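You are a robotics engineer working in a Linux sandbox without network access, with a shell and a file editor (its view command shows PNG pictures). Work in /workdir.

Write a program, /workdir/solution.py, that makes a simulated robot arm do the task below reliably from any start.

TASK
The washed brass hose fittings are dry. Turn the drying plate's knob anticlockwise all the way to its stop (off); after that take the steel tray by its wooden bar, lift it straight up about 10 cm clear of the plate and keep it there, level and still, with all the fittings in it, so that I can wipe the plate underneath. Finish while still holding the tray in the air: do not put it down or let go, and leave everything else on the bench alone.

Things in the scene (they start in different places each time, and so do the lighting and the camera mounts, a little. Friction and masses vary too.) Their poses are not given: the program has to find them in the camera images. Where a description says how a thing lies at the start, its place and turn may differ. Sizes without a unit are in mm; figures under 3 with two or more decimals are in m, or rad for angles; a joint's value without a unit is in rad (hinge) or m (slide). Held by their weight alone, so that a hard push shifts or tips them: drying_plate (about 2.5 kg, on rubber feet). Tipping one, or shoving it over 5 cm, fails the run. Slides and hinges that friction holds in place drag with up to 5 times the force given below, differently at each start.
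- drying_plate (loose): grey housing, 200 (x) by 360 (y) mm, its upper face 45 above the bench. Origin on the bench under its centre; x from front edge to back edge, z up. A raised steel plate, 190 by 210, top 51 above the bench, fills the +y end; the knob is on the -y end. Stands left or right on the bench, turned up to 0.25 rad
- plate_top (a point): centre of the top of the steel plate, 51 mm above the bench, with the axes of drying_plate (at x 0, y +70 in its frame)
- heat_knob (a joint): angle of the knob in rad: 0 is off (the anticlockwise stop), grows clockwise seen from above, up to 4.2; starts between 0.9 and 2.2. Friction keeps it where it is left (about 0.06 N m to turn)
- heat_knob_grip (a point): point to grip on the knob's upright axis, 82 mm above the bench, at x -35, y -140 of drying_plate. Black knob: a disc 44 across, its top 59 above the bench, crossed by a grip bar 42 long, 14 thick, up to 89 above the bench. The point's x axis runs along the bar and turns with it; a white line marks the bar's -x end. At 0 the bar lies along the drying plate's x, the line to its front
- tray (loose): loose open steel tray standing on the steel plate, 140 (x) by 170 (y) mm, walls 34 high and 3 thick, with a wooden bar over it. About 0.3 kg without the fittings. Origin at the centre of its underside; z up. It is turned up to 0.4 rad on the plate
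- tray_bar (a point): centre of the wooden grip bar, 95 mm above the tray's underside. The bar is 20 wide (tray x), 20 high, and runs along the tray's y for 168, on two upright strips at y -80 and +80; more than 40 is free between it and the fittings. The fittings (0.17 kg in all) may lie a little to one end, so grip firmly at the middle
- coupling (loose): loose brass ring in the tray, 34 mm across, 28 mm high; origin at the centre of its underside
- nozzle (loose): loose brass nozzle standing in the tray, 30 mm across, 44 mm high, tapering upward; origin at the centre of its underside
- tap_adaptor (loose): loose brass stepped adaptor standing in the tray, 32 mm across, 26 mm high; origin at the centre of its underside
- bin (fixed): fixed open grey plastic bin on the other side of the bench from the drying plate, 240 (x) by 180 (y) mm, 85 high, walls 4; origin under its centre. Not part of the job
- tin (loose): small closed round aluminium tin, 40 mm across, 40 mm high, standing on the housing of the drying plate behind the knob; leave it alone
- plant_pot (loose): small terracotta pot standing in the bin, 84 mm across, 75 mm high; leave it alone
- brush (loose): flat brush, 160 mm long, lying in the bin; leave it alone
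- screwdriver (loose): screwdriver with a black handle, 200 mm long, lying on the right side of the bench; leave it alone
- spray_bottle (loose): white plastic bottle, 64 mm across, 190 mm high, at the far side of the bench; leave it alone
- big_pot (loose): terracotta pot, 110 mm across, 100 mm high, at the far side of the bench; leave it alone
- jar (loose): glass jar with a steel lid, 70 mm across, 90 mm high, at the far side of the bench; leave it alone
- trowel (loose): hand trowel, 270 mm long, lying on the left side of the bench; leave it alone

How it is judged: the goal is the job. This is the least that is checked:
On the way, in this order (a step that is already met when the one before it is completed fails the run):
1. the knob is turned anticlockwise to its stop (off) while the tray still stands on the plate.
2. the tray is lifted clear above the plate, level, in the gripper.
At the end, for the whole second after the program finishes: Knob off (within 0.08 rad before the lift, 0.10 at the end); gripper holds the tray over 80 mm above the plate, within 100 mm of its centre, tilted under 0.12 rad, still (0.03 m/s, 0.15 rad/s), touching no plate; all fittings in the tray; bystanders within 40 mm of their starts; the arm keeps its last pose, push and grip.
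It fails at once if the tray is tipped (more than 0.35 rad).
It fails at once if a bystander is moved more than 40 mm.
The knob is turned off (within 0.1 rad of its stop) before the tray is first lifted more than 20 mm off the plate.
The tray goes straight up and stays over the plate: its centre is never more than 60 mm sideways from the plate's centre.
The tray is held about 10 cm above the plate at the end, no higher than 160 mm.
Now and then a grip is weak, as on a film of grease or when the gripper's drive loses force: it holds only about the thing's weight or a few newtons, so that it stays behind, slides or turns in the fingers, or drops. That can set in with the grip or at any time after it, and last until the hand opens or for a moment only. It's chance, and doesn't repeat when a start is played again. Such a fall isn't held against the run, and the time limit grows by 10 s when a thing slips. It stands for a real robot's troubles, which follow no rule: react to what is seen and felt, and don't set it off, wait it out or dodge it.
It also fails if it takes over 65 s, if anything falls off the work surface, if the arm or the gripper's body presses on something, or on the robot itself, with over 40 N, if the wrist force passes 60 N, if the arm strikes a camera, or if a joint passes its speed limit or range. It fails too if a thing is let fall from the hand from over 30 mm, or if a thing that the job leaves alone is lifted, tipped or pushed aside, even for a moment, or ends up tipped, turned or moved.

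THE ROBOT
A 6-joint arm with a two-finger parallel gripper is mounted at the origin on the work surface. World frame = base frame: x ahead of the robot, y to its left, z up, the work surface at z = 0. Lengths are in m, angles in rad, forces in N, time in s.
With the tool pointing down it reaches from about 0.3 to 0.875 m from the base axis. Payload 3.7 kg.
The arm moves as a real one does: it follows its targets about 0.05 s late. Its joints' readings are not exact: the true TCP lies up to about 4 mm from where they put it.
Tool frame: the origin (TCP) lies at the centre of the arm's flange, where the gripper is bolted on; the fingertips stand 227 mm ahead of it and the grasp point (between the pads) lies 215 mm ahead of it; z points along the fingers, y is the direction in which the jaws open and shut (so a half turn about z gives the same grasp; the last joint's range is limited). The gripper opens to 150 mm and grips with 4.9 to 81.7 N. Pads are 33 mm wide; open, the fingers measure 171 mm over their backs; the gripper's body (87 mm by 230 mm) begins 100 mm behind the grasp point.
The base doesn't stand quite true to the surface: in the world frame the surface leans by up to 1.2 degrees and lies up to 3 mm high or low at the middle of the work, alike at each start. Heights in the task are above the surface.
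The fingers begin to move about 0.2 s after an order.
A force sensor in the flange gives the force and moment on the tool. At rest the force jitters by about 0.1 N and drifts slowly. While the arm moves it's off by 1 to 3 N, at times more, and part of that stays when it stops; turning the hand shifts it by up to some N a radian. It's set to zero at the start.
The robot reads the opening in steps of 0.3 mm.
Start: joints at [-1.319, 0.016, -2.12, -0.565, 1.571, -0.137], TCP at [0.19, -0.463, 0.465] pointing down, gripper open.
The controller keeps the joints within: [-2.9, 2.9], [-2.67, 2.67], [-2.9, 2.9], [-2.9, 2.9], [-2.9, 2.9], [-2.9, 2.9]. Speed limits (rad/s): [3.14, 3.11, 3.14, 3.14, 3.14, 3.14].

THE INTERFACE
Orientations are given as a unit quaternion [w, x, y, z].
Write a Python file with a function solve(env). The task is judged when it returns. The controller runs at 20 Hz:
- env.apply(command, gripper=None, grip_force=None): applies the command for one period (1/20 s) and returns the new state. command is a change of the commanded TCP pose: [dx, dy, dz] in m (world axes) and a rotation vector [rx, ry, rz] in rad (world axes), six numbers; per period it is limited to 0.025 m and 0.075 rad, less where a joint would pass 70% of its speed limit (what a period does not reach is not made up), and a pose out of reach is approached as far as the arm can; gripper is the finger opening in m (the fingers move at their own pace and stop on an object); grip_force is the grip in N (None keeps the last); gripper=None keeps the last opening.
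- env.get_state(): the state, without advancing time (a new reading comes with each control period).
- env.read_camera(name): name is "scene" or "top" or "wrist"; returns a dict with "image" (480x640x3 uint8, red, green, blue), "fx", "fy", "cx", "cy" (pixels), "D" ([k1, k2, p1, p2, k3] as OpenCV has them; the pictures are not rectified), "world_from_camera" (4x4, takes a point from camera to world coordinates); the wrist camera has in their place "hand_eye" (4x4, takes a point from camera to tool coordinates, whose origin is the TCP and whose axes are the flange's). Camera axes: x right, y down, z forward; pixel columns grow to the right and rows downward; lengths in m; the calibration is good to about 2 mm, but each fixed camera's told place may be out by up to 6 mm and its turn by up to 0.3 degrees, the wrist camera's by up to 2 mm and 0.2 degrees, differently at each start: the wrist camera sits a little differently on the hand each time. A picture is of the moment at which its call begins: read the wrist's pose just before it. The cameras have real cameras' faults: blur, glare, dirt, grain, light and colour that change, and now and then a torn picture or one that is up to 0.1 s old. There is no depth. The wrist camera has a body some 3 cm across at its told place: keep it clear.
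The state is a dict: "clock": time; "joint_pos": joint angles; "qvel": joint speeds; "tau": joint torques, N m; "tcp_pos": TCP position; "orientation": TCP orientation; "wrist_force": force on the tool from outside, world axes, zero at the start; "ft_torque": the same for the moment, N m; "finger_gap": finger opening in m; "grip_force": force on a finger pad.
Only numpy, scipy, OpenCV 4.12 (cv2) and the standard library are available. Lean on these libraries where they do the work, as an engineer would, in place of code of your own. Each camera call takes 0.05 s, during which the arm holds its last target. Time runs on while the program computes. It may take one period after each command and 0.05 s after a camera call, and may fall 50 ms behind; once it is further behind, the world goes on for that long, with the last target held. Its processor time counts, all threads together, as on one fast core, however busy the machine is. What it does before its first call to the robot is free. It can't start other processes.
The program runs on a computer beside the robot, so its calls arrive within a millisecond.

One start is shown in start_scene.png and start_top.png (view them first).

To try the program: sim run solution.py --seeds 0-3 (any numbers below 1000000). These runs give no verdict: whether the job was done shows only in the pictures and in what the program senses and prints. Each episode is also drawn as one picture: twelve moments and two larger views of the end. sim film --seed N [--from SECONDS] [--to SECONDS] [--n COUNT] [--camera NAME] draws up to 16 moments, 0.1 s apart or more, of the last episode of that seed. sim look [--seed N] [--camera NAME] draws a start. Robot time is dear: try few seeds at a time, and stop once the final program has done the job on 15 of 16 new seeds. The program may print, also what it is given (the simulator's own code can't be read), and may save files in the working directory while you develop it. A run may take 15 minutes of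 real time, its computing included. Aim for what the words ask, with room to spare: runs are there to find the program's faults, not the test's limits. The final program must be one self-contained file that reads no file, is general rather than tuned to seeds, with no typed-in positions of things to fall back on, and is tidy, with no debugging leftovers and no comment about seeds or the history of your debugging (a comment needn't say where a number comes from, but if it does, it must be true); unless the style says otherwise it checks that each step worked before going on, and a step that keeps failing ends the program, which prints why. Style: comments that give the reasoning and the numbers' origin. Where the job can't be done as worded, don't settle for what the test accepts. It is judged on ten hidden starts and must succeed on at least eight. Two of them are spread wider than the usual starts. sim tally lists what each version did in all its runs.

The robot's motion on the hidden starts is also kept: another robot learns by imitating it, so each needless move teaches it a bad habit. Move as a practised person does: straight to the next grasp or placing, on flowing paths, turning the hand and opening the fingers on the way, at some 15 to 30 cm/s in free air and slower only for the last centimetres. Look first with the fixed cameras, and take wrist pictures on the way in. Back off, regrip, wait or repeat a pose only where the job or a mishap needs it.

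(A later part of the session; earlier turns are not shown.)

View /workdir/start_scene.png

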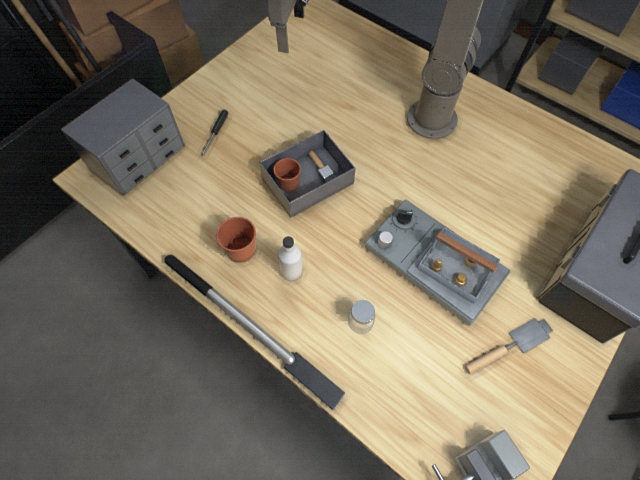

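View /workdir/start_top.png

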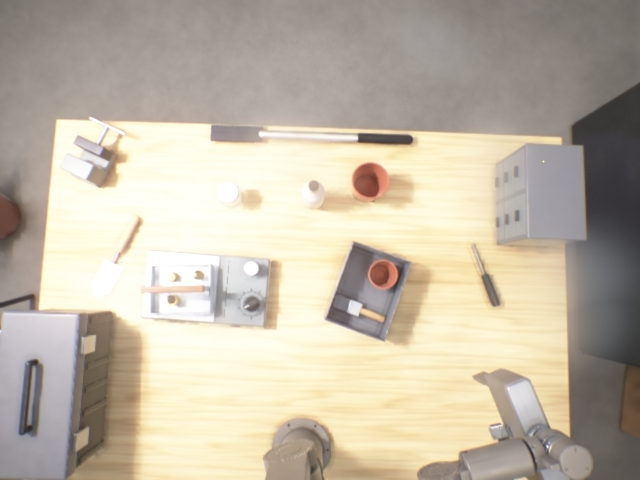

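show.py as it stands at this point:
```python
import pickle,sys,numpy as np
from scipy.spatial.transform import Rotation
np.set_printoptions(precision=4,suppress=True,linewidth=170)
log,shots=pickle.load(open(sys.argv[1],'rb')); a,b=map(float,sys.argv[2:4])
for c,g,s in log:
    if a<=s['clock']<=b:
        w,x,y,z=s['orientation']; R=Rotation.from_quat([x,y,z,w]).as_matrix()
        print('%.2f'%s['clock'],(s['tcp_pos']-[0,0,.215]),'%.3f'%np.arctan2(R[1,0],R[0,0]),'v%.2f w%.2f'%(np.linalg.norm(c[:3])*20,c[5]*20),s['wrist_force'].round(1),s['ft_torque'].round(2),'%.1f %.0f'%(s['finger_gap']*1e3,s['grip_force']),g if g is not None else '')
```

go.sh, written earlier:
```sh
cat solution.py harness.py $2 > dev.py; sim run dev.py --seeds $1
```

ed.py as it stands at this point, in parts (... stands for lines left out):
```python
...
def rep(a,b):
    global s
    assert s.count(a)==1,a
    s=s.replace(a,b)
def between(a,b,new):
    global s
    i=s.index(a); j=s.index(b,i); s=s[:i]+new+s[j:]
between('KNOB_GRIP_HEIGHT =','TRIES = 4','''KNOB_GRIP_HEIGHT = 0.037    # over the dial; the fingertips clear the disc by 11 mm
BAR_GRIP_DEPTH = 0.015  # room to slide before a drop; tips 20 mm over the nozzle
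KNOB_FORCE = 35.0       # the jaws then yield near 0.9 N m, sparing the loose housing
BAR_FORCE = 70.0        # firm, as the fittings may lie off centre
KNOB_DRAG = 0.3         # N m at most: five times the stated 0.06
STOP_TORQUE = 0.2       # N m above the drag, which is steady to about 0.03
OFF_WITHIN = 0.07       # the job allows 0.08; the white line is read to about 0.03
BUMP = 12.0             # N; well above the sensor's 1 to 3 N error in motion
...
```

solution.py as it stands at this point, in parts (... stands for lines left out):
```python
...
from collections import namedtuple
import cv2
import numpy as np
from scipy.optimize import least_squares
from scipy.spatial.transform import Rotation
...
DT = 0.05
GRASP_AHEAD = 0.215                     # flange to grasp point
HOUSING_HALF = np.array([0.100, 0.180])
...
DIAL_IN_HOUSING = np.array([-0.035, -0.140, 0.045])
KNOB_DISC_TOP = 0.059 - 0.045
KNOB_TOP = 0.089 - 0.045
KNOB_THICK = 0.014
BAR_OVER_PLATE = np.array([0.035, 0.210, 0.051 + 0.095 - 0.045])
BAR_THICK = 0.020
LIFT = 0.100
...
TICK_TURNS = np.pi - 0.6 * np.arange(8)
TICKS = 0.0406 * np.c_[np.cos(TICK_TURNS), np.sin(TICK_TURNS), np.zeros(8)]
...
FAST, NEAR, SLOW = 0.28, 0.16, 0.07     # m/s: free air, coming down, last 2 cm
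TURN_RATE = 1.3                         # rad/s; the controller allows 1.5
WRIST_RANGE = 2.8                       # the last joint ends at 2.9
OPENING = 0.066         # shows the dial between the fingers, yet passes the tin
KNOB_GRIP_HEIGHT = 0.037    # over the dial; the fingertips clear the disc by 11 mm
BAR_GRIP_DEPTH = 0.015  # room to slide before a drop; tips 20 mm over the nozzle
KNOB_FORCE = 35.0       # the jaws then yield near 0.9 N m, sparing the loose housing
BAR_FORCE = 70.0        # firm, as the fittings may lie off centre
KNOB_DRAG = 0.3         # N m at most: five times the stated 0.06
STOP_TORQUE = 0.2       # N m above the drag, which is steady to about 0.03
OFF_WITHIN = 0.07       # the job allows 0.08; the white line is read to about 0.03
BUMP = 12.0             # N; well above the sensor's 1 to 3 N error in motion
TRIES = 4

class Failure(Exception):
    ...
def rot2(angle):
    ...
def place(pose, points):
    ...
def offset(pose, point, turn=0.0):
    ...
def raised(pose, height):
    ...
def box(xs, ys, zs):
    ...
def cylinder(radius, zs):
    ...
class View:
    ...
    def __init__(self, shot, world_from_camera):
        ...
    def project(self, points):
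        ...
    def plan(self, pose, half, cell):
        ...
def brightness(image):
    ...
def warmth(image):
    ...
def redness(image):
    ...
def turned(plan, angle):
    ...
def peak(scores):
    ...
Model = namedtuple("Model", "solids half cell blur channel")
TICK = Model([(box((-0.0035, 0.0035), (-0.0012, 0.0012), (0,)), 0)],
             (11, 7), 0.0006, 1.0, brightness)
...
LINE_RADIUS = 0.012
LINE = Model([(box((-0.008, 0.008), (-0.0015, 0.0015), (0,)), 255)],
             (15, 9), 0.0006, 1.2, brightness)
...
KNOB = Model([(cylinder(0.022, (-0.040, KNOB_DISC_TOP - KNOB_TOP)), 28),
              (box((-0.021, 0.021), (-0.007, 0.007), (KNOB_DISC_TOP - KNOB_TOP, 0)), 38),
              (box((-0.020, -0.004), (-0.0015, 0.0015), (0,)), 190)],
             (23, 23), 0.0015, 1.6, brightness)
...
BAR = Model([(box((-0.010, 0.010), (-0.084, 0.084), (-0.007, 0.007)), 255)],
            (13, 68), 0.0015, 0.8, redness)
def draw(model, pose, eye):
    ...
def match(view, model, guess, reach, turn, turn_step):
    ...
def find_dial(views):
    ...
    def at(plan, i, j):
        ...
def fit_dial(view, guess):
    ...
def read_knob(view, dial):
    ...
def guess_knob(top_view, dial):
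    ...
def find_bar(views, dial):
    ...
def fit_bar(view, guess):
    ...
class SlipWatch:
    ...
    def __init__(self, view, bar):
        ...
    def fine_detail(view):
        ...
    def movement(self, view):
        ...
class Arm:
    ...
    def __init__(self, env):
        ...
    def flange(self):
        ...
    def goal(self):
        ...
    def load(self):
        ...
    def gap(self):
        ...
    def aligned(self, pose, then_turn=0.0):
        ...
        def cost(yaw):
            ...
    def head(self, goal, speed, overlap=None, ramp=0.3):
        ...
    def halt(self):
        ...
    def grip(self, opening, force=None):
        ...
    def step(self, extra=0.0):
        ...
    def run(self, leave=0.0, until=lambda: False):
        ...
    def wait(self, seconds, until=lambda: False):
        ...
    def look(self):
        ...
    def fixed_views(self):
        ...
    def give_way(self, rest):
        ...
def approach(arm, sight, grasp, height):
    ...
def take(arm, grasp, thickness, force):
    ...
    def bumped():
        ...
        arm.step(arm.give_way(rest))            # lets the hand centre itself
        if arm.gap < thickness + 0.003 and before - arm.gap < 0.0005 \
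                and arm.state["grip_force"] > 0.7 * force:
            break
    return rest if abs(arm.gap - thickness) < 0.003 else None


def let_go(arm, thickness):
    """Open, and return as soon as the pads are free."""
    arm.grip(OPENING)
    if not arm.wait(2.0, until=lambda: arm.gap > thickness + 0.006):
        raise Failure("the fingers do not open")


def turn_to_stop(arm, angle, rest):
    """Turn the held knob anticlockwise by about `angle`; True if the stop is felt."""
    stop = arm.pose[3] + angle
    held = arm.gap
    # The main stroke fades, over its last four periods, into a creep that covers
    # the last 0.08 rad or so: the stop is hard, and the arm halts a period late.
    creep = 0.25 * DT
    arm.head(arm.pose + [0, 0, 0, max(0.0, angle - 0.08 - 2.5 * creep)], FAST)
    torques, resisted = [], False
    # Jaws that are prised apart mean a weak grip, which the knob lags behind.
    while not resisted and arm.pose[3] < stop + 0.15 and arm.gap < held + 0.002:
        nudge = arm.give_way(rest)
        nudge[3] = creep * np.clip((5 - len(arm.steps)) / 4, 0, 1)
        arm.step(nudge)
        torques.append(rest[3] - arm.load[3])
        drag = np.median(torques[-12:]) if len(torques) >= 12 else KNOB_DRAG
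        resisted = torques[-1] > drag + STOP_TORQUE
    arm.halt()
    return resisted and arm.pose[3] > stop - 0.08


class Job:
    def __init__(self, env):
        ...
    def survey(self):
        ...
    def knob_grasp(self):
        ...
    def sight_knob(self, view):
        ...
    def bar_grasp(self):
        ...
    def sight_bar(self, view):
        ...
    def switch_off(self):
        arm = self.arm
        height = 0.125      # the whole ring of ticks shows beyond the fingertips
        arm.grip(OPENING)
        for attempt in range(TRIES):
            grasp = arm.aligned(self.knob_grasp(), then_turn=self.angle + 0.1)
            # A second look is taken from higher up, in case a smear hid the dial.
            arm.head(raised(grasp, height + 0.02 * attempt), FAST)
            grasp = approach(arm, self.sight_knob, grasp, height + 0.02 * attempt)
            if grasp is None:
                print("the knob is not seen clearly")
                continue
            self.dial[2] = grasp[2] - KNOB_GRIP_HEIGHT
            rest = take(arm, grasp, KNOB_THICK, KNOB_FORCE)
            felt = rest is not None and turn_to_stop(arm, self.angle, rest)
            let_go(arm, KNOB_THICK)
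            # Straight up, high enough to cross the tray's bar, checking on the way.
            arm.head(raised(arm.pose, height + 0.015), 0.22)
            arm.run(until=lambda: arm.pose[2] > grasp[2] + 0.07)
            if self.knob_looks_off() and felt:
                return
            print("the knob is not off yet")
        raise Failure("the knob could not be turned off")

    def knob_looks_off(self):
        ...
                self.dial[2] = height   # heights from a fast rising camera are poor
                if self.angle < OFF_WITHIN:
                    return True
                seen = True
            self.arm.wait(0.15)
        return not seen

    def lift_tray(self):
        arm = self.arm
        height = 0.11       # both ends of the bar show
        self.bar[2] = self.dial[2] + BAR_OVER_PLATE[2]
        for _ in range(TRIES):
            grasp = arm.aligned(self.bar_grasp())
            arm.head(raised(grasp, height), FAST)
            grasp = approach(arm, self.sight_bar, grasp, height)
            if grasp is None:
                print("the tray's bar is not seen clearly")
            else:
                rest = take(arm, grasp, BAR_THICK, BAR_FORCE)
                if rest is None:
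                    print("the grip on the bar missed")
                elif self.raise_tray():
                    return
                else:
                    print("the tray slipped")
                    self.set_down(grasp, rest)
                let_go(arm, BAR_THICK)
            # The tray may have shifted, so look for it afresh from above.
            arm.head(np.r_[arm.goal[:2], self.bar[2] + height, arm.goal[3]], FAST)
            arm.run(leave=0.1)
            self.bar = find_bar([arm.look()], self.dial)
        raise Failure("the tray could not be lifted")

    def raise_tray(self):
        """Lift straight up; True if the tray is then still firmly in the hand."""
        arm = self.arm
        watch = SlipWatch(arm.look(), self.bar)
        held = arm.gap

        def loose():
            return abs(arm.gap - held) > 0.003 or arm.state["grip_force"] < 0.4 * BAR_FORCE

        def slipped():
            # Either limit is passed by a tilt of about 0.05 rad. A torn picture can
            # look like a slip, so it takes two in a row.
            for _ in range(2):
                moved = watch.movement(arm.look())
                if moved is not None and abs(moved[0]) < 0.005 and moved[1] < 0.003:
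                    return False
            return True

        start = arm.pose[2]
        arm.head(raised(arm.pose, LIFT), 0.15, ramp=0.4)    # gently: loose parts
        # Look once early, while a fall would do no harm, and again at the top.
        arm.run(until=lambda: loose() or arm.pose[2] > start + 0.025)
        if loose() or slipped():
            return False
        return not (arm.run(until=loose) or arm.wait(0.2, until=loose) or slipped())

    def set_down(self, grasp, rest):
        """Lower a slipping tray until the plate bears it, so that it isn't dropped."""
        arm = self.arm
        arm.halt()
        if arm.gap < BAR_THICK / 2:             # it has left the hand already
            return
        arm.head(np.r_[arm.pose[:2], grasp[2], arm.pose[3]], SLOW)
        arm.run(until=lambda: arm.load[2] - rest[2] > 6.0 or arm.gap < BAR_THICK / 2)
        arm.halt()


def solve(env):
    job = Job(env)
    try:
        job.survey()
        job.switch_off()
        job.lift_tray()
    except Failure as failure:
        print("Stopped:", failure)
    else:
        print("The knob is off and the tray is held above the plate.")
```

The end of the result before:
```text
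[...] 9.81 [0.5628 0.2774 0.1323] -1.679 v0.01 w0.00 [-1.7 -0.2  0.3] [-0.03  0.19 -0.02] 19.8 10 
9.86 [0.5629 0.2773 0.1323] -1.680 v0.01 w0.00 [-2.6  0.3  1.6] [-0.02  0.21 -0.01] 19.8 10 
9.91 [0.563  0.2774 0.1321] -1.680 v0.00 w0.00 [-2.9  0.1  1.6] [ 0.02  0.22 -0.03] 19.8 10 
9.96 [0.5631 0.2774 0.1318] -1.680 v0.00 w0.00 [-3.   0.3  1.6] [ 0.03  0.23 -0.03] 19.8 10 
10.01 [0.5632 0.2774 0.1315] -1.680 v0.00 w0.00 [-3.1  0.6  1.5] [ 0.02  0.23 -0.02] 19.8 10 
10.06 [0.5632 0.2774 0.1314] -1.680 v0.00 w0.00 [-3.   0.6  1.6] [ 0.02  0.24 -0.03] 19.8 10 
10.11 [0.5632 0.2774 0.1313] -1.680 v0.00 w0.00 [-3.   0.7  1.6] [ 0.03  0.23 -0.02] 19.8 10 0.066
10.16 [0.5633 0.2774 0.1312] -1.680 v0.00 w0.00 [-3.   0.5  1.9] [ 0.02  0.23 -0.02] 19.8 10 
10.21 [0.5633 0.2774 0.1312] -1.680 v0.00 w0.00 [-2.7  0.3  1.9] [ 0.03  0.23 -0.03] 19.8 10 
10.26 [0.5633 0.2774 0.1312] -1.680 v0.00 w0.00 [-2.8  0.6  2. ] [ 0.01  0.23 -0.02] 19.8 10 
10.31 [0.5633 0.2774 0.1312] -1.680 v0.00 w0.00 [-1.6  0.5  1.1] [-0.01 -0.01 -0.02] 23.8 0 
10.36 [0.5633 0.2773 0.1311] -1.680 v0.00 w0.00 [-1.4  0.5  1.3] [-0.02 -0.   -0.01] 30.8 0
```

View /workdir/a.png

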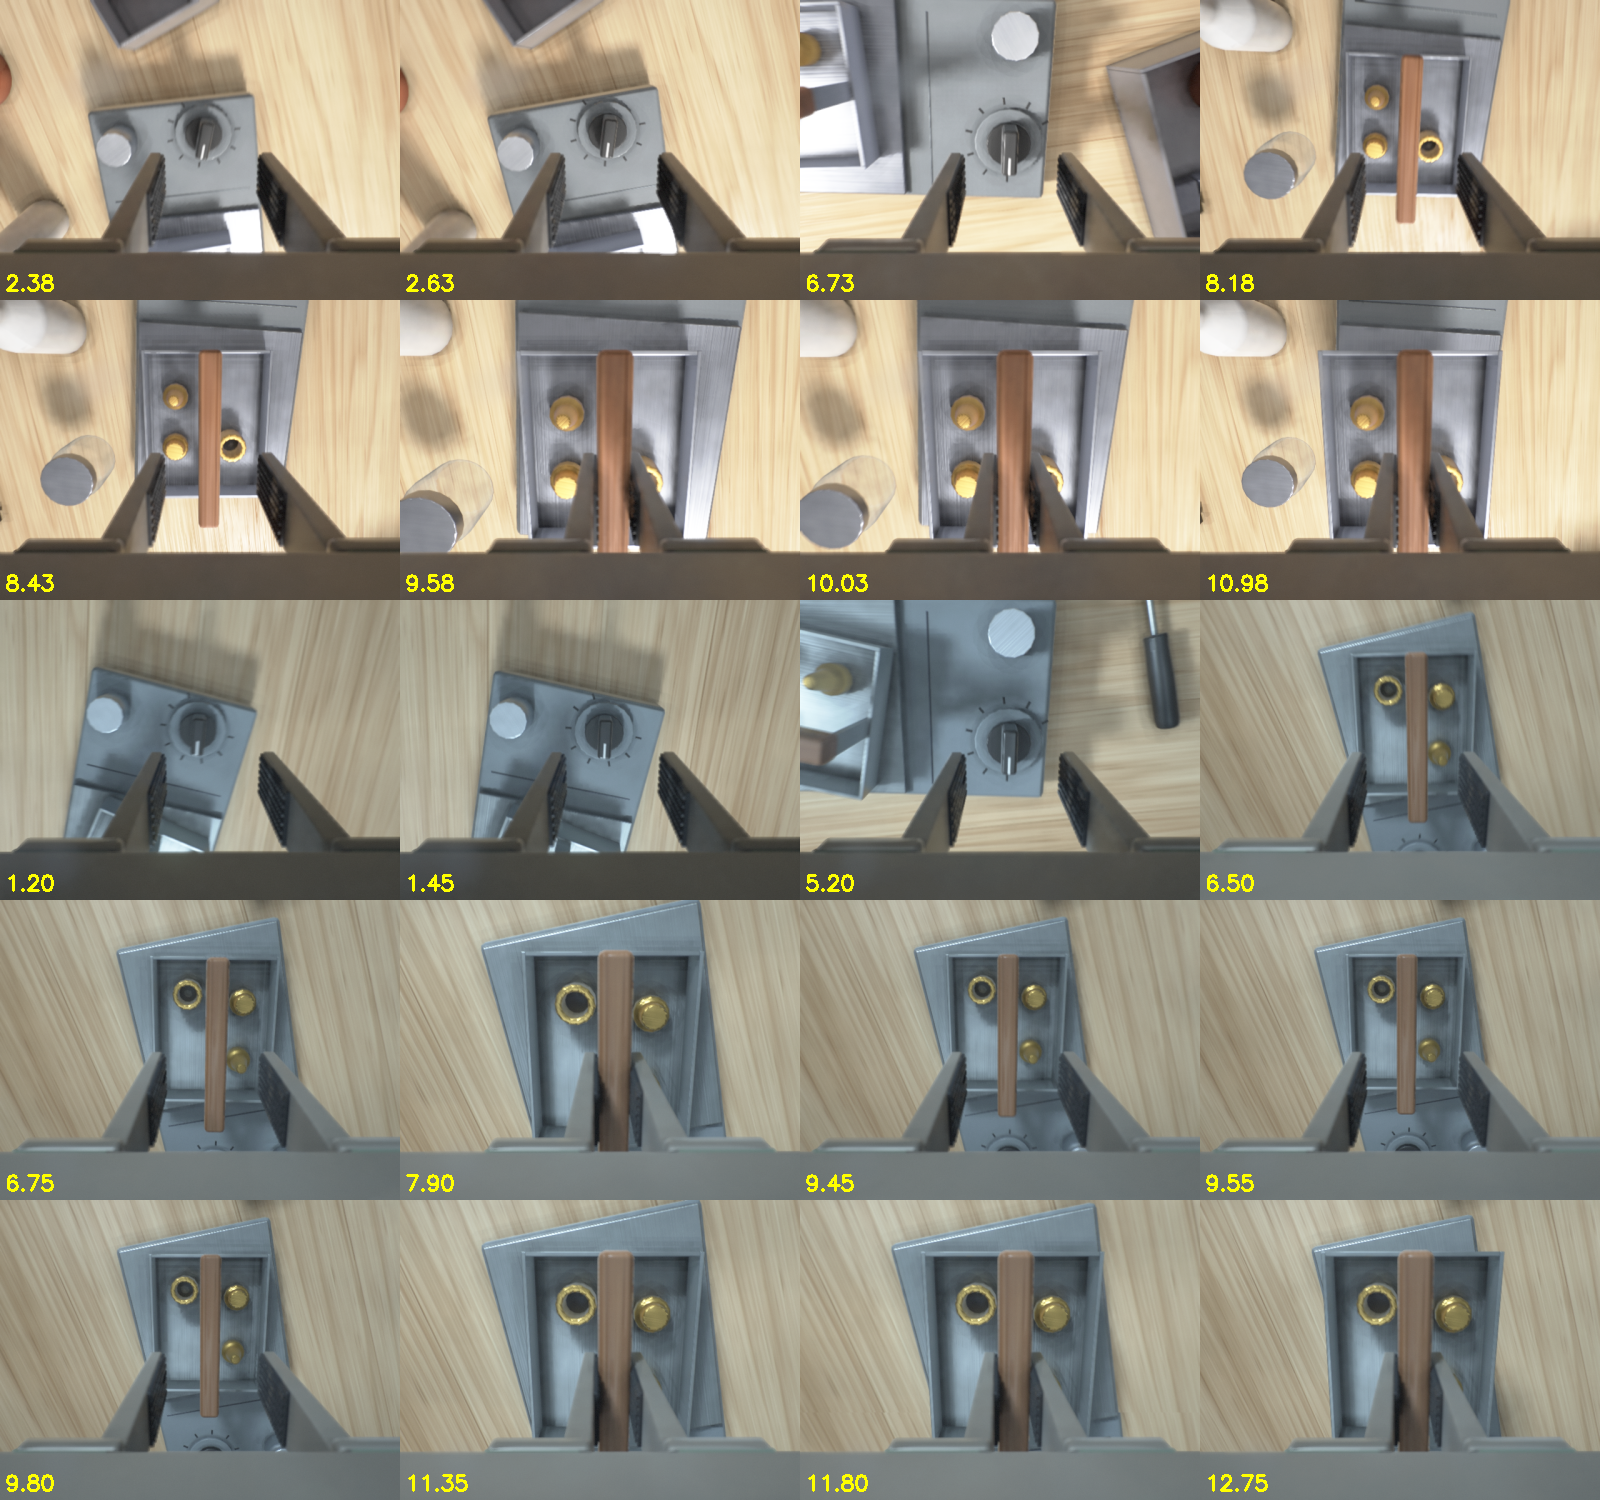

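```bash
cd /workdir; cat > ed2.py <<'E'
exec(open('ed.py').read().split("between('KNOB_GRIP")[0])
between('def take(','def let_go','''def take(arm, grasp, thickness, force, fixed=False):
    """Go down to `grasp` and close; give the free load reading, or None on a miss.

    The wrist camera's place is known to 2 or 3 mm. A loose thing just slides into
    the middle of the jaws, but snapping shut that far off a `fixed` one jolts the
    wrist by some 50 N; so there the jaws close softly while the hand gives way.
    """
    if arm.goal[2] > grasp[2] + 0.02:
        arm.head(raised(grasp, 0.02), NEAR)
    arm.head(grasp, SLOW, overlap=0.4)
    arm.grip(thickness + 0.026)                 # 13 mm to spare on each side
    rest = arm.load

    def bumped():
        return arm.load[2] - rest[2] > BUMP

    # The fingers start 0.2 s after their order, just as the hand arrives.
    if arm.run(leave=0.25, until=bumped):
        arm.halt()
        return None
    rest = arm.load
    centred = not fixed
    for period in range(40):
        if centred:
            arm.grip(0.0, force)
        else:
            arm.grip(max(0.0, thickness + 0.012 - 0.0015 * period), SOFT_FORCE)
        arm.step(arm.give_way(rest))
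        centred = centred or arm.gap < thickness + 0.001
        if arm.gap < thickness - 0.003:         # nothing between the pads
            return None
        if arm.gap < thickness + 0.002 and arm.state["grip_force"] > 0.7 * force:
            return rest
        if centred and period > 24:             # closed, but the grip never firmed up
            break
    return None


''')
rep("KNOB_THICK, KNOB_FORCE)","KNOB_THICK, KNOB_FORCE, fixed=True)")
rep("BAR_FORCE = 70.0 ","SOFT_FORCE = 8.0        # while the hand centres itself on the knob\nBAR_FORCE = 70.0 ")
between('    def lift_tray','        held = arm.gap\n\n        def loose','''    def come_over_bar(self, search):
        """Bring the hand over the bar and give the grasp, or None."""
        arm = self.arm
        height = 0.125      # both ends of the bar show
        if search:          # after a mishap the tray may be anywhere on the plate
            arm.head(np.r_[arm.goal[:2], self.bar_grasp()[2] + height, arm.goal[3]], FAST)
            arm.run(leave=0.1)
            self.bar = find_bar([arm.look()], self.dial)
        grasp = arm.aligned(self.bar_grasp())
        arm.head(raised(grasp, height), FAST)
        return approach(arm, self.sight_bar, grasp, height)

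    def lift_tray(self):
        arm = self.arm
        self.bar[2] = self.dial[2] + BAR_OVER_PLATE[2]
        grasp = None
        for attempt in range(TRIES):
            if grasp is None:
                grasp = self.come_over_bar(search=attempt > 0)
            if grasp is None:
                print("the tray's bar is not seen clearly")
                continue
            rest = take(arm, grasp, BAR_THICK, BAR_FORCE)
            if rest is None:
                print("no firm grip on the bar")
                let_go(arm, BAR_THICK)
                grasp = None
                continue
            watch = SlipWatch(arm.look(), self.bar)
            if self.raise_tray(watch):
                return
            print("the grip on the tray gave way")
            kept = self.set_down(grasp, rest)
            let_go(arm, BAR_THICK)
            # A tray that is back where it stood is simply gripped again.
            moved = watch.movement(arm.look()) if kept else None
            if moved is None or moved[1] > 0.004:
                grasp = None
        raise Failure("the tray could not be lifted")

    def raise_tray(self, watch):
        """Lift straight up; True if the tray is then still firmly in the hand."""
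        arm = self.arm
''')
between('    def set_down','def solve','''    def set_down(self, grasp, rest):
        """Lower a slipping tray until the plate bears it; False if it left the hand."""
        arm = self.arm
        arm.halt()

        def lost():
            return arm.gap < BAR_THICK / 2

        # The bar can have slid up to 37 mm and still be held. From there on the tray
        # may touch at any moment, and at 3 cm/s that is felt before it passes 30 N.
        over = arm.pose[2] - grasp[2]
        if over > 0.037:
            arm.head(raised(arm.pose, 0.037 - over), NEAR, ramp=0.2)
        arm.head(np.r_[arm.pose[:2], grasp[2], arm.pose[3]], 0.03, overlap=0.15, ramp=0.15)
        if not lost():
            arm.run(until=lambda: lost() or arm.load[2] - rest[2] > 4.0)
        arm.halt()
        return not lost()


''')
open('solution.py','w').write(s)
E
python3 ed2.py; sh go.sh 10,12-14 | grep -v -e fit_ -e read_ -e find_ -e guess_
```

```text
seed 10: ran (12.42 s, 0.07 s of it while the program computed)
  peaks (forces smoothed over 0.04 s; joint_speed as a share of its limit): {'wrist_N': 19.78, 'joint_speed': 0.52}
  printed:
      4.02 take [-0.2205 -0.0759 -1.036  -0.0607]
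      6.12 turn_to_stop True
      9.67 take [-0.0049 -0.1517 -1.9102 -0.0357]
         points 79 agree 77
      10.17 movement [-0.      0.0002]
         points 79 agree 52
      11.12 movement [-0.0001  0.0002]
    The knob is off and the tray is held above the plate.
    /workdir/data/run_214904482.pkl
seed 12: ran (11.2 s, 0.05 s of it while the program computed)
  peaks (forces smoothed over 0.04 s; joint_speed as a share of its limit): {'wrist_N': 15.88, 'joint_speed': 0.46}
  printed:
      3.05 take [ 0.1208 -0.2921 -1.6122  0.0103]
      5.15 turn_to_stop True
      8.45 take [-0.4588  0.3181 -1.4675 -0.0427]
         points 80 agree 79
      8.95 movement [0.0002 0.0002]
         points 80 agree 49
      9.90 movement [-0.0014  0.0005]
    The knob is off and the tray is held above the plate.
    /workdir/data/run_214906063.pkl
seed 13: ran (10.97 s, 0.07 s of it while the program computed)
  peaks (forces smoothed over 0.04 s; joint_speed as a share of its limit): {'wrist_N': 7.12, 'joint_speed': 0.4}
  printed:
      3.02 take [-0.019   0.1953 -0.8987 -0.0517]
      4.92 turn_to_stop True
      8.22 take [-0.0003  0.1059 -1.1167  0.1465]
         points 78 agree 78
      8.72 movement [-0.0002  0.    ]
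         points 78 agree 61
      9.68 movement [-0.0007  0.0004]
    The knob is off and the tray is held above the plate.
    /workdir/data/run_214905780.pkl
seed 14: ran (11.4 s, 0.05 s of it while the program computed)
  peaks (forces smoothed over 0.04 s; joint_speed as a share of its limit): {'wrist_N': 7.17, 'joint_speed': 0.49}
  printed:
      3.60 take [ 0.0153 -0.0357 -1.3912  0.0057]
      5.15 turn_to_stop True
      8.65 take [-0.0647  0.0175 -2.4462 -0.0074]
         points 67 agree 67
      9.15 movement [0.0001 0.0001]
         points 67 agree 46
      10.10 movement [0.0002 0.0003]
    The knob is off and the tray is held above the plate.
    /workdir/data/run_214907846.pkl
seed 10 drawn, picture: /workdir/pics/film_30_10.png
seed 12 drawn, picture: /workdir/pics/film_30_12.png
seed 13 drawn, picture: /workdir/pics/film_30_13.png
seed 14 drawn, picture: /workdir/pics/film_30_14.png
4 run
```

```bash
cd /workdir; python3 show.py data/run_214904482.pkl 2.3 4.5;python3 show.py data/run_214904482.pkl 6 9.9
```

```text
2.32 [ 0.5024 -0.0261  0.2086] -1.847 v0.18 w-0.22 [ 1.4  1.9 -1.1] [ 0.07 -0.07 -0.04] 65.9 0 
2.37 [ 0.5077 -0.019   0.2068] -1.856 v0.11 w-0.13 [1.3 1.5 0.6] [ 0.16 -0.08 -0.02] 65.9 0 
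2.47 [ 0.5111 -0.0143  0.2028] -1.861 v0.07 w-0.09 [0.3 1.3 0.1] [-0.01  0.05 -0.04] 65.9 0 
2.52 [ 0.5116 -0.0142  0.2016] -1.870 v0.07 w-0.29 [0.2 1.  1.6] [ 0.02 -0.01 -0.02] 65.9 0 
2.57 [ 0.512  -0.0143  0.1988] -1.889 v0.08 w-0.63 [0.8 0.5 2.3] [-0.02  0.02 -0.02] 65.9 0 
2.62 [ 0.5123 -0.0144  0.1946] -1.923 v0.09 w-0.88 [1.2 0.8 0.7] [ 0.01  0.04 -0.03] 65.9 0 
2.72 [ 0.5127 -0.0144  0.1873] -1.967 v0.09 w-0.88 [-0.2  1.5 -0.6] [-0.01  0.09 -0.  ] 65.9 0 0.04
2.77 [ 0.5134 -0.0145  0.1853] -2.008 v0.10 w-0.63 [0.6 1.9 0.7] [-0.03 -0.01 -0.04] 65.9 0 
2.82 [ 0.5141 -0.0147  0.1811] -2.037 v0.13 w-0.28 [0.8 1.6 0.4] [-0.02 -0.01 -0.05] 65.9 0 
2.87 [ 0.5143 -0.0147  0.1748] -2.048 v0.16 w-0.02 [1.4 1.5 1.5] [-0.02  0.02 -0.07] 65.9 0 
2.92 [ 0.5144 -0.0147  0.1666] -2.050 v0.20 w0.02 [1.5 1.5 1.2] [ 0.01  0.03 -0.05] 62.2 0 
2.97 [ 0.5143 -0.0147  0.1567] -2.050 v0.22 w0.02 [0.4 2.1 1.4] [-0.03  0.01 -0.04] 55.2 0 
3.02 [ 0.5141 -0.0147  0.1455] -2.049 v0.23 w0.02 [1.4 1.8 0.8] [ 0.01  0.02 -0.04] 47.0 0 
3.07 [ 0.514  -0.0147  0.1335] -2.048 v0.24 w0.02 [1.4 1.8 0.3] [-0.01  0.04 -0.05] 42.4 0 
3.12 [ 0.514  -0.0147  0.1212] -2.047 v0.23 w0.02 [ 0.7  1.7 -0.2] [-0.02  0.04 -0.07] 40.9 0 
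3.17 [ 0.5139 -0.0148  0.1092] -2.046 v0.19 w0.01 [-0.1  0.6 -0.1] [ 0.01  0.04 -0.04] 40.3 0 
3.22 [ 0.5137 -0.0148  0.0984] -2.046 v0.15 w0.01 [ 0.7  1.  -0.7] [-0.01  0.04 -0.05] 40.0 0 
3.27 [ 0.5136 -0.0149  0.0901] -2.045 v0.10 w0.00 [ 1.3  2.1 -1. ] [-0.02  0.05 -0.06] 40.0 0 
3.32 [ 0.5136 -0.0149  0.0847] -2.045 v0.06 w0.00 [ 0.4  1.8 -1.3] [-0.01  0.05 -0.04] 40.0 0 0.026000000000000002
3.37 [ 0.5138 -0.015   0.082 ] -2.045 v0.04 w0.00 [ 0.9  1.7 -0.6] [-0.01  0.05 -0.05] 40.0 0 0.0245
3.42 [ 0.514 -0.015  0.081] -2.045 v0.02 w0.00 [0.4 2.  0.6] [-0.    0.03 -0.04] 40.0 0 0.023000000000000003
3.47 [ 0.5143 -0.015   0.0808] -2.045 v0.01 w0.00 [ 1.1  1.6 -0.1] [-0.02  0.02 -0.04] 40.0 0 0.021500000000000002
3.52 [ 0.5144 -0.0151  0.081 ] -2.045 v0.00 w0.00 [ 0.9  1.7 -0. ] [-0.04  0.02 -0.06] 36.3 0 0.020000000000000004
3.57 [ 0.5144 -0.0151  0.0811] -2.045 v0.00 w0.00 [ 1.1  1.8 -0.3] [-0.03  0.02 -0.06] 29.6 0 0.018500000000000003
3.62 [ 0.5144 -0.0151  0.0811] -2.045 v0.00 w0.00 [1.2 2.  0. ] [-0.04  0.03 -0.05] 25.3 0 0.017
3.67 [ 0.5144 -0.0151  0.0811] -2.045 v0.00 w0.00 [1.2 1.7 0.1] [-0.02  0.03 -0.06] 22.9 0 0.015500000000000002
3.72 [ 0.5144 -0.0151  0.0811] -2.045 v0.00 w0.00 [1.2 1.7 0. ] [-0.03  0.04 -0.06] 21.0 0 0.014000000000000002
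3.77 [ 0.5143 -0.015   0.081 ] -2.044 v0.00 w0.00 [-5.   4.6  5.8] [0.74 1.56 0.02] 19.5 4 0.012500000000000002
3.82 [ 0.514  -0.0149  0.0807] -2.044 v0.00 w0.00 [-9.2  5.9 10.8] [1.15 2.58 0.06] 18.0 6 0.011000000000000003
3.87 [ 0.5136 -0.0148  0.0804] -2.044 v0.01 w0.00 [-12.    7.3  12.6] [1.46 3.09 0.07] 16.5 7 0.009500000000000001
3.92 [ 0.5132 -0.0146  0.0805] -2.044 v0.01 w0.00 [-12.8   8.   11.9] [1.64 3.33 0.07] 15.2 8 0.008
3.97 [ 0.5127 -0.0144  0.0805] -2.044 v0.01 w0.00 [-6.9  6.9  5.6] [1.24 1.96 0.05] 14.0 8 0.006500000000000002
4.02 [ 0.5125 -0.0144  0.0807] -2.044 v0.01 w0.00 [  3.    4.8 -10.1] [ 0.72 -0.74  0.05] 14.0 35 0.0
4.07 [ 0.5125 -0.0144  0.0807] -2.044 v0.00 w0.02 [  4.1   4.9 -10.9] [ 0.71 -1.    0.05] 14.0 35 
4.12 [ 0.5125 -0.0143  0.0807] -2.042 v0.01 w0.18 [  4.6   5.3 -10.7] [ 0.82 -1.05 -0.17] 14.0 35 
4.17 [ 0.5126 -0.0143  0.0807] -2.030 v0.01 w0.47 [ 2.1  5.9 -5.2] [ 0.94 -0.66 -0.22] 14.0 35 
4.22 [ 0.5126 -0.0142  0.0806] -2.004 v0.00 w0.79 [-1.8  6.7 -0.7] [ 1.01  0.38 -0.24] 14.0 35 
4.27 [ 0.5126 -0.0141  0.0806] -1.963 v0.00 w1.08 [-3.5  6.5  0. ] [ 0.99  0.86 -0.25] 14.0 35 
4.32 [ 0.5126 -0.0141  0.0806] -1.908 v0.00 w1.24 [-6.7  6.5  2. ] [ 1.04  1.39 -0.22] 14.0 35 
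4.37 [ 0.5125 -0.014   0.0806] -1.847 v0.00 w1.26 [-8.3  5.5  2.6] [ 1.04  1.95 -0.22] 14.0 35 
4.42 [ 0.5125 -0.0139  0.0805] -1.785 v0.00 w1.26 [-8.4  4.5  6.3] [ 1.    1.96 -0.21] 14.0 35 
4.47 [ 0.5124 -0.0139  0.0805] -1.722 v0.01 w1.26 [-9.1  4.4  7.6] [ 0.96  2.05 -0.21] 14.0 35 
6.02 [ 0.5109 -0.014   0.0806] -0.185 v0.00 w0.25 [-3.2 -4.6 -2.5] [-0.81  0.52 -0.08] 14.0 35 
6.07 [ 0.5109 -0.014   0.0806] -0.173 v0.00 w0.25 [-3.7 -4.6 -2.7] [-0.85  0.52 -0.24] 14.0 35 
6.12 [ 0.5109 -0.0141  0.0806] -0.162 v0.00 w0.25 [-3.  -5.2 -4.3] [-0.88  0.4  -0.67] 14.0 35 
6.17 [ 0.5109 -0.0142  0.0807] -0.153 v0.00 w0.00 [-2.8 -5.7 -4.5] [-1.    0.41 -0.92] 14.0 35 0.066
6.22 [ 0.5109 -0.0142  0.0807] -0.152 v0.00 w0.00 [-3.  -5.8 -5. ] [-1.11  0.39 -0.95] 14.0 35 
6.27 [ 0.5109 -0.0142  0.0807] -0.152 v0.00 w0.00 [-2.7 -5.7 -5.3] [-1.11  0.34 -0.95] 14.0 35 
6.32 [ 0.5109 -0.0143  0.0807] -0.152 v0.00 w0.00 [-2.7 -6.1 -5.5] [-1.17  0.38 -0.96] 14.0 35 
6.37 [ 0.511  -0.0141  0.081 ] -0.148 v0.00 w0.00 [-0.1 -1.4 -0.4] [0.09 0.   0.06] 17.7 0 
6.42 [ 0.5111 -0.014   0.0815] -0.148 v0.00 w0.00 [ 0.1 -1.7 -0.1] [ 0.04 -0.02  0.04] 25.0 0 
6.47 [ 0.5111 -0.014   0.0817] -0.148 v0.00 w0.00 [ 0.  -1.5  0.4] [ 0.03 -0.01  0.05] 33.2 0 
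6.52 [ 0.5111 -0.014   0.0821] -0.148 v0.03 w0.00 [ 0.4 -1.8  0. ] [ 0.03 -0.03  0.05] 41.8 0 
6.57 [ 0.511  -0.014   0.0832] -0.148 v0.08 w0.00 [ 0.6 -2.2 -1. ] [ 0.06 -0.    0.08] 50.6 0 
6.62 [ 0.5109 -0.014   0.0862] -0.148 v0.14 w0.00 [ 0.2 -2.1 -1.8] [ 0.07 -0.    0.09] 59.2 0 
6.67 [ 0.5108 -0.014   0.0923] -0.148 v0.18 w0.00 [ 0.  -3.4 -2.4] [ 0.09 -0.04  0.08] 63.7 0 
6.72 [ 0.5108 -0.014   0.1016] -0.148 v0.21 w0.00 [ 0.9 -2.1 -0.8] [0.06 0.   0.08] 65.3 0 
6.77 [ 0.5109 -0.014   0.113 ] -0.148 v0.22 w0.00 [-0.2 -2.9 -0.9] [ 0.09 -0.03  0.09] 65.6 0 
6.82 [ 0.511  -0.014   0.1252] -0.148 v0.22 w0.00 [ 0.3 -1.9 -0.1] [ 0.06 -0.03  0.05] 65.9 0 
6.87 [ 0.5111 -0.014   0.137 ] -0.148 v0.22 w0.00 [-0.3 -2.   0.9] [ 0.05 -0.02  0.05] 65.9 0 
6.92 [ 0.511  -0.014   0.1483] -0.148 v0.22 w0.00 [ 1.1 -2.2 -0.2] [ 0.08 -0.02  0.07] 65.9 0 
7.02 [ 0.5114 -0.0141  0.1645] -0.149 v0.22 w-0.02 [ 1.7 -2.3  0.7] [ 0.04 -0.15  0.07] 65.9 0 
7.07 [ 0.5109 -0.0138  0.1686] -0.152 v0.22 w-0.19 [ 0.5 -2.6 -3.5] [0.04 0.06 0.09] 65.9 0 
7.12 [ 0.5112 -0.0125  0.1774] -0.165 v0.24 w-0.48 [-0.5 -3.1 -2.6] [-0.01  0.06  0.08] 65.9 0 
7.17 [ 0.5126 -0.0094  0.1896] -0.192 v0.26 w-0.81 [-0.5 -4.1 -2.3] [-0.03  0.    0.08] 65.9 0 
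7.22 [ 0.5149 -0.004   0.2024] -0.235 v0.26 w-1.09 [-0.1 -4.3 -0.4] [-0.04  0.02  0.07] 65.9 0 
7.27 [0.518  0.0035 0.2142] -0.290 v0.25 w-1.26 [-0.3 -4.3  0.8] [0.   0.   0.07] 65.9 0 
7.32 [0.5215 0.0124 0.2236] -0.352 v0.22 w-1.28 [ 0.4 -2.1  1.3] [ 0.05 -0.04  0.05] 65.9 0 
7.37 [0.5252 0.0215 0.2297] -0.415 v0.20 w-1.28 [-0.2 -1.9  0.5] [ 0.05 -0.05  0.04] 65.9 0 
7.42 [0.5285 0.0307 0.233 ] -0.478 v0.19 w-1.28 [-0.1 -1.7  1. ] [ 0.07 -0.02  0.08] 65.9 0 
7.47 [0.5318 0.0396 0.234 ] -0.542 v0.19 w-1.28 [-0.3 -0.6 -0.2] [ 0.05 -0.    0.06] 65.9 0 
7.52 [0.5352 0.0485 0.2342] -0.606 v0.19 w-1.28 [-1.  -2.5  1. ] [ 0.07 -0.01  0.07] 65.9 0 
7.57 [0.5386 0.0573 0.2347] -0.670 v0.19 w-1.28 [-1.1 -1.4 -0.4] [ 0.06 -0.01  0.06] 65.9 0 
7.62 [0.5421 0.0661 0.2356] -0.734 v0.19 w-1.28 [-0.7 -2.   0.1] [ 0.05 -0.03  0.07] 65.9 0 
7.67 [0.5456 0.0749 0.2369] -0.798 v0.19 w-1.28 [ 0.6 -2.1 -0.1] [ 0.04 -0.02  0.05] 65.9 0 
7.72 [0.5491 0.0837 0.2384] -0.862 v0.19 w-1.28 [-0.5 -2.1  0.6] [ 0.04 -0.02  0.06] 65.9 0 
7.77 [0.5526 0.0924 0.2398] -0.926 v0.19 w-1.28 [-0.7 -1.5 -0. ] [ 0.03 -0.03  0.04] 65.9 0 
7.82 [0.556  0.1012 0.2412] -0.990 v0.19 w-1.28 [-0.4 -1.1 -0. ] [ 0.04 -0.04  0.04] 65.9 0 
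7.87 [0.5595 0.11   0.2426] -1.055 v0.19 w-1.28 [-0.4 -1.5  0.3] [ 0.04 -0.01  0.05] 65.9 0 
7.92 [0.563  0.1188 0.244 ] -1.119 v0.19 w-1.28 [-0.4 -2.1  0.5] [ 0.02 -0.01  0.01] 65.9 0 
7.97 [0.5664 0.1276 0.2454] -1.183 v0.19 w-1.28 [-1.  -2.1  0.5] [ 0.01 -0.    0.03] 65.9 0 
8.02 [0.5699 0.1364 0.2467] -1.247 v0.19 w-1.28 [-0.6 -1.1 -1. ] [ 0.01 -0.02  0.01] 65.9 0 
8.07 [0.5734 0.1452 0.2481] -1.311 v0.19 w-1.28 [-0.7 -1.2  0.1] [0.02 0.01 0.03] 65.9 0 
8.12 [0.5768 0.1539 0.2495] -1.375 v0.19 w-1.28 [-0.9  1.2  0. ] [ 0.01 -0.01  0.  ] 65.9 0 
8.17 [0.5803 0.1627 0.2509] -1.439 v0.19 w-1.28 [-0.6  1.   0.6] [0.01 0.01 0.01] 65.9 0 
8.22 [0.5838 0.1715 0.2523] -1.503 v0.19 w-1.26 [-2.7  0.2  0. ] [ 0.   -0.03  0.02] 65.9 0 
8.27 [0.5871 0.18   0.2536] -1.564 v0.16 w-1.09 [ 0.4  1.4 -0.1] [ 0.03  0.01 -0.05] 65.9 0 
8.32 [0.5902 0.1876 0.2545] -1.616 v0.12 w-0.81 [0.5 2.  1.8] [ 0.08 -0.   -0.06] 65.9 0 
8.37 [0.5924 0.1933 0.2544] -1.652 v0.08 w-0.48 [0.2 2.4 1.3] [ 0.11 -0.06 -0.04] 65.9 0 
8.47 [0.5938 0.197  0.2511] -1.675 v0.06 w-0.19 [-0.3  1.1  0.6] [-0.01  0.05 -0.01] 65.9 0 
8.52 [0.5941 0.1971 0.2494] -1.685 v0.07 w-0.02 [0.2 0.4 0.8] [-0.01 -0.02 -0.01] 65.9 0 
8.57 [0.5941 0.1971 0.2464] -1.686 v0.07 w0.00 [0.2 0.7 1. ] [ 0.04  0.01 -0.02] 65.9 0 
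8.62 [0.5941 0.1968 0.2423] -1.687 v0.07 w0.00 [-0.8  1.1  1.7] [ 0.04  0.03 -0.01] 65.9 0 
8.72 [0.5942 0.1957 0.2358] -1.687 v0.07 w0.00 [-0.7  1.3 -0.4] [-0.01  0.07 -0.03] 65.9 0 0.046
8.77 [0.5946 0.1952 0.2342] -1.687 v0.09 w0.00 [-1.   1.   0.7] [-0.   -0.03  0.  ] 65.9 0 
8.82 [0.595  0.1947 0.2308] -1.687 v0.12 w0.00 [0.4 0.7 0.6] [-0.02 -0.02 -0.02] 65.9 0 
8.87 [0.5951 0.1944 0.2249] -1.687 v0.17 w0.00 [-0.3  0.9  1.1] [-0.01 -0.   -0.02] 65.9 0 
8.92 [0.5951 0.1943 0.2166] -1.687 v0.20 w0.00 [-0.6  1.2  0.4] [-0.01  0.   -0.03] 62.2 0 
8.97 [0.5951 0.1943 0.2064] -1.687 v0.22 w0.00 [-0.2  1.3  0.2] [-0.01  0.   -0.03] 55.2 0 
9.02 [0.595  0.1943 0.1947] -1.687 v0.23 w0.00 [0.2 1.3 0.8] [-0.01  0.02 -0.03] 49.1 0 
9.07 [0.5949 0.1943 0.1823] -1.687 v0.24 w0.00 [-0.2  0.1  0.9] [ 0.02  0.03 -0.02] 47.3 0 
9.12 [0.5948 0.1943 0.1697] -1.687 v0.23 w0.00 [0.5 0.7 0.6] [ 0.01  0.01 -0.02] 46.4 0 
9.17 [0.5947 0.1942 0.1574] -1.687 v0.20 w0.00 [0.3 1.6 0.1] [-0.   -0.01 -0.01] 46.1 0 
9.22 [0.5946 0.1942 0.1465] -1.687 v0.15 w0.00 [ 0.4  0.7 -1.3] [-0.    0.02 -0.04] 46.1 0 
9.27 [0.5945 0.1942 0.1381] -1.687 v0.10 w0.00 [-0.4  0.8 -1.9] [-0.03  0.   -0.04] 46.1 0 
9.32 [0.5945 0.1942 0.1328] -1.687 v0.06 w0.00 [ 0.1  0.4 -2.5] [-0.01  0.02 -0.03] 46.1 0 0.0
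9.37 [0.5947 0.1943 0.1302] -1.687 v0.04 w0.00 [ 0.5  0.9 -1.3] [-0.01  0.02 -0.04] 46.1 0 0.0
9.42 [0.5949 0.1943 0.1295] -1.687 v0.02 w0.00 [0.3 0.7 0. ] [ 0.    0.02 -0.03] 46.1 0 0.0
9.47 [0.5951 0.1943 0.1296] -1.687 v0.01 w0.00 [-0.   1.  -0.5] [-0.02 -0.01 -0.03] 46.1 0 0.0
9.52 [0.5952 0.1943 0.1299] -1.687 v0.00 w0.00 [ 0.2  1.  -0.2] [-0.02 -0.04 -0.03] 42.1 0 0.0
9.57 [0.5952 0.1943 0.1299] -1.687 v0.00 w0.00 [ 0.1  0.8 -0.6] [-0.02 -0.03 -0.03] 35.1 0 0.0
9.62 [0.5952 0.1943 0.1299] -1.687 v0.00 w0.00 [ 0.   0.9 -0.8] [-0.04 -0.03 -0.03] 26.8 0 0.0
9.67 [0.5952 0.1943 0.1299] -1.687 v0.00 w0.00 [ 0.2 -0.1  0.3] [-0.23 -0.38 -0.08] 19.2 71 0.0
9.77 [0.5952 0.1943 0.1299] -1.687 v0.00 w0.00 [-0.5  1.   0.3] [ 0.05 -0.22 -0.03] 18.9 70 
9.82 [0.5952 0.1943 0.1299] -1.687 v0.01 w0.00 [-0.5  1.2  0.1] [ 0.04 -0.26 -0.03] 18.9 70 
9.87 [0.5951 0.1943 0.13  ] -1.687 v0.03 w0.00 [ 0.8  1.  -1.6] [ 0.05 -0.56  0.  ] 18.9 70
```

```bash
cd /workdir; cat > ed3.py <<'E'
exec(open('ed.py').read().split("between('KNOB_GRIP")[0])
rep('''    if arm.goal[2] > grasp[2] + 0.02:
        arm.head(raised(grasp, 0.02), NEAR)
    arm.head(grasp, SLOW, overlap=0.4)
''','''    if arm.goal[2] > grasp[2] + 0.025:
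        arm.head(raised(grasp, 0.025), NEAR)
    arm.head(grasp, SLOW, overlap=0.35)
''')
rep('''    rest = arm.load
    centred = not fixed
    for period in range(40):
''','''    centred = not fixed
    for period in range(40):
        if arm.gap > thickness + 0.018:         # the pads are still free
            rest = arm.load
''')
open('solution.py','w').write(s)
E
python3 ed3.py
cat > hookbase.py <<'E'
H={'z0':None,'on':False,'done':False,'n':0}
_apply=Rec.apply
def ap(s,c,gripper=None,grip_force=None):
    st=_apply(s,c,gripper,grip_force)
    if H['on'] and MODE!='knob': st=dict(st,grip_force=70.)
    return st
Rec.apply=ap
def HOOK(s,g,f):
    if not s.log or H['done']: return g,f
    st=s.log[-1][2]; z=st['tcp_pos'][2]
    if H['on']:
        H['n']+=1
        if g is not None and g>0.05 or (MODE=='blip' and H['n']>4): H['on']=False; H['done']=True; print('  fault off',st['clock']); return (g,f) if MODE!='blip' else (0.,70.)
        return g,f
    if MODE=='knob':
        if st['grip_force']>30: H['n']+=1
        if H['n']==10: H['on']=True; return g,4.9
    elif st['grip_force']>60:
        if H['z0'] is None: H['z0']=z
        if z>H['z0']+AT:
            H['on']=True; print('  fault on',st['clock'])
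            if MODE=='drop': H['done']=True; H['on']=False; return 0.024,f
            return g,4.9
    return g,f
E
i=20; for m in "MODE='grease';AT=0.02" "MODE='drop';AT=0.06" "MODE='knob'"; do (echo "$m"; cat hookbase.py) > hook.py; echo "== $m"; sh go.sh $i hook.py | grep -v -e points -e guess_; i=$((i+1)); done
```

```text
== MODE='grease';AT=0.02
seed 20: ran (11.72 s, 0.07 s of it while the program computed)
  peaks (forces smoothed over 0.04 s; joint_speed as a share of its limit): {'wrist_N': 14.89, 'joint_speed': 0.48}
  printed:
      0.10 find_dial [ 0.392  -0.3938  0.045   0.    ]
      0.17 find_bar [ 0.4256 -0.1807  0.146  -0.1463]
      1.23 fit_dial [ 0.3997 -0.3888  0.0423  0.013 ]
      1.23 read_knob 2.1337380623817443
      1.48 fit_dial [ 0.3995 -0.3896  0.0453  0.0144]
      1.48 read_knob 2.10280228883028
      2.92 take [ 0.0954  0.0892  0.4957 -0.0549]
      5.17 turn_to_stop True
      6.03 fit_dial None
      6.22 fit_dial [ 0.3988 -0.3899  0.0471  0.0163]
      6.22 read_knob -0.01388580054044719
      7.58 fit_bar [ 0.4285 -0.1763  0.1448 -0.1482]
      7.83 fit_bar [ 0.4286 -0.1765  0.1448 -0.1476]
      8.97 take [-0.0215 -0.4275  0.4446 -0.2134]
      9.47 movement [-0.0001  0.0004]
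      fault on 9.425
      10.43 movement [-0.0013  0.0016]
    The knob is off and the tray is held above the plate.
    /workdir/data/run_214964541.pkl
seed 20 drawn, picture: /workdir/pics/film_31_20.png
1 run
== MODE='drop';AT=0.06
seed 21: ran (16.76 s, 0.06 s of it while the program computed)
  peaks (forces smoothed over 0.04 s; joint_speed as a share of its limit): {'wrist_N': 7.44, 'joint_speed': 0.39}
  printed:
      0.10 find_dial [ 0.4338  0.151   0.045  -0.16  ]
      0.16 find_bar [ 0.492   0.3453  0.146  -0.356 ]
      2.81 fit_dial [ 0.4351  0.1479  0.0472 -0.1577]
      2.81 read_knob 1.011906305551529
      3.06 fit_dial [ 0.4353  0.1475  0.0487 -0.1584]
      3.06 read_knob 0.9682221561670303
      4.51 take [ 0.0233  0.0914  0.5057 -0.0122]
      5.91 turn_to_stop True
      6.76 fit_dial [ 0.4354  0.1485  0.0442 -0.1588]
      6.76 read_knob -0.061248825117945715
      8.06 fit_bar [ 0.4955  0.3463  0.149  -0.3588]
      8.31 fit_bar [ 0.4954  0.3459  0.149  -0.3599]
      9.46 take [ 0.145   0.2315 -0.0308 -0.0169]
      9.96 movement [-0.0002  0.0001]
      fault on 10.2583
    the grip on the tray gave way
      11.46 movement None
      12.06 find_bar [ 0.5003  0.3473  0.149  -0.3632]
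      12.36 fit_bar [ 0.5004  0.3475  0.149  -0.3615]
      12.61 fit_bar [ 0.5003  0.3475  0.149  -0.3629]
      14.01 take [ 0.1325  0.2313  0.2298 -0.0156]
      14.51 movement [0.0001 0.0001]
      15.46 movement [0.0004 0.0005]
    The knob is off and the tray is held above the plate.
    /workdir/data/run_215000722.pkl
seed 21 drawn, picture: /workdir/pics/film_32_21.png
1 run
== MODE='knob'
seed 22: ran (15.42 s, 0.07 s of it while the program computed)
  peaks (forces smoothed over 0.04 s; joint_speed as a share of its limit): {'wrist_N': 6.65, 'joint_speed': 0.44}
  printed:
      0.10 find_dial [ 0.5252 -0.2408  0.045   0.08  ]
      0.17 find_bar [ 0.5482 -0.0288  0.146   0.0562]
      1.87 fit_dial [ 0.5333 -0.241   0.0443  0.082 ]
      1.87 read_knob 1.6951300030946732
      2.12 fit_dial [ 0.5334 -0.2415  0.0464  0.0812]
      2.12 read_knob 1.6727159996330738
      3.57 take [-0.0163 -0.0112 -0.0653  0.0091]
      5.77 turn_to_stop False
      fault off 5.7667
      6.57 fit_dial [ 0.5339 -0.2418  0.0483  0.0777]
      6.57 read_knob -0.04364829182624819
    the knob is not off yet
      6.67 fit_dial [ 0.5339 -0.2419  0.0489  0.0779]
      6.67 read_knob -0.03484456837177263
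      6.92 fit_dial [ 0.5337 -0.2419  0.049   0.0767]
      6.92 read_knob -0.033264761567115775
      8.92 take [ 0.1664  0.0604 -0.3752 -0.0424]
      8.97 turn_to_stop True
      9.82 fit_dial [ 0.5336 -0.2419  0.0477  0.079 ]
      9.82 read_knob -0.0444823175668716
      11.27 fit_bar [ 0.5516 -0.0252  0.1499  0.0621]
      11.52 fit_bar [ 0.5518 -0.0254  0.1499  0.0602]
      12.67 take [ 0.0867  0.3189  0.3843 -0.0829]
      13.17 movement [-0.  0.]
      14.12 movement [-0.0004  0.0001]
    The knob is off and the tray is held above the plate.
    /workdir/data/run_215031951.pkl
seed 22 drawn, picture: /workdir/pics/film_33_22.png
1 run
```

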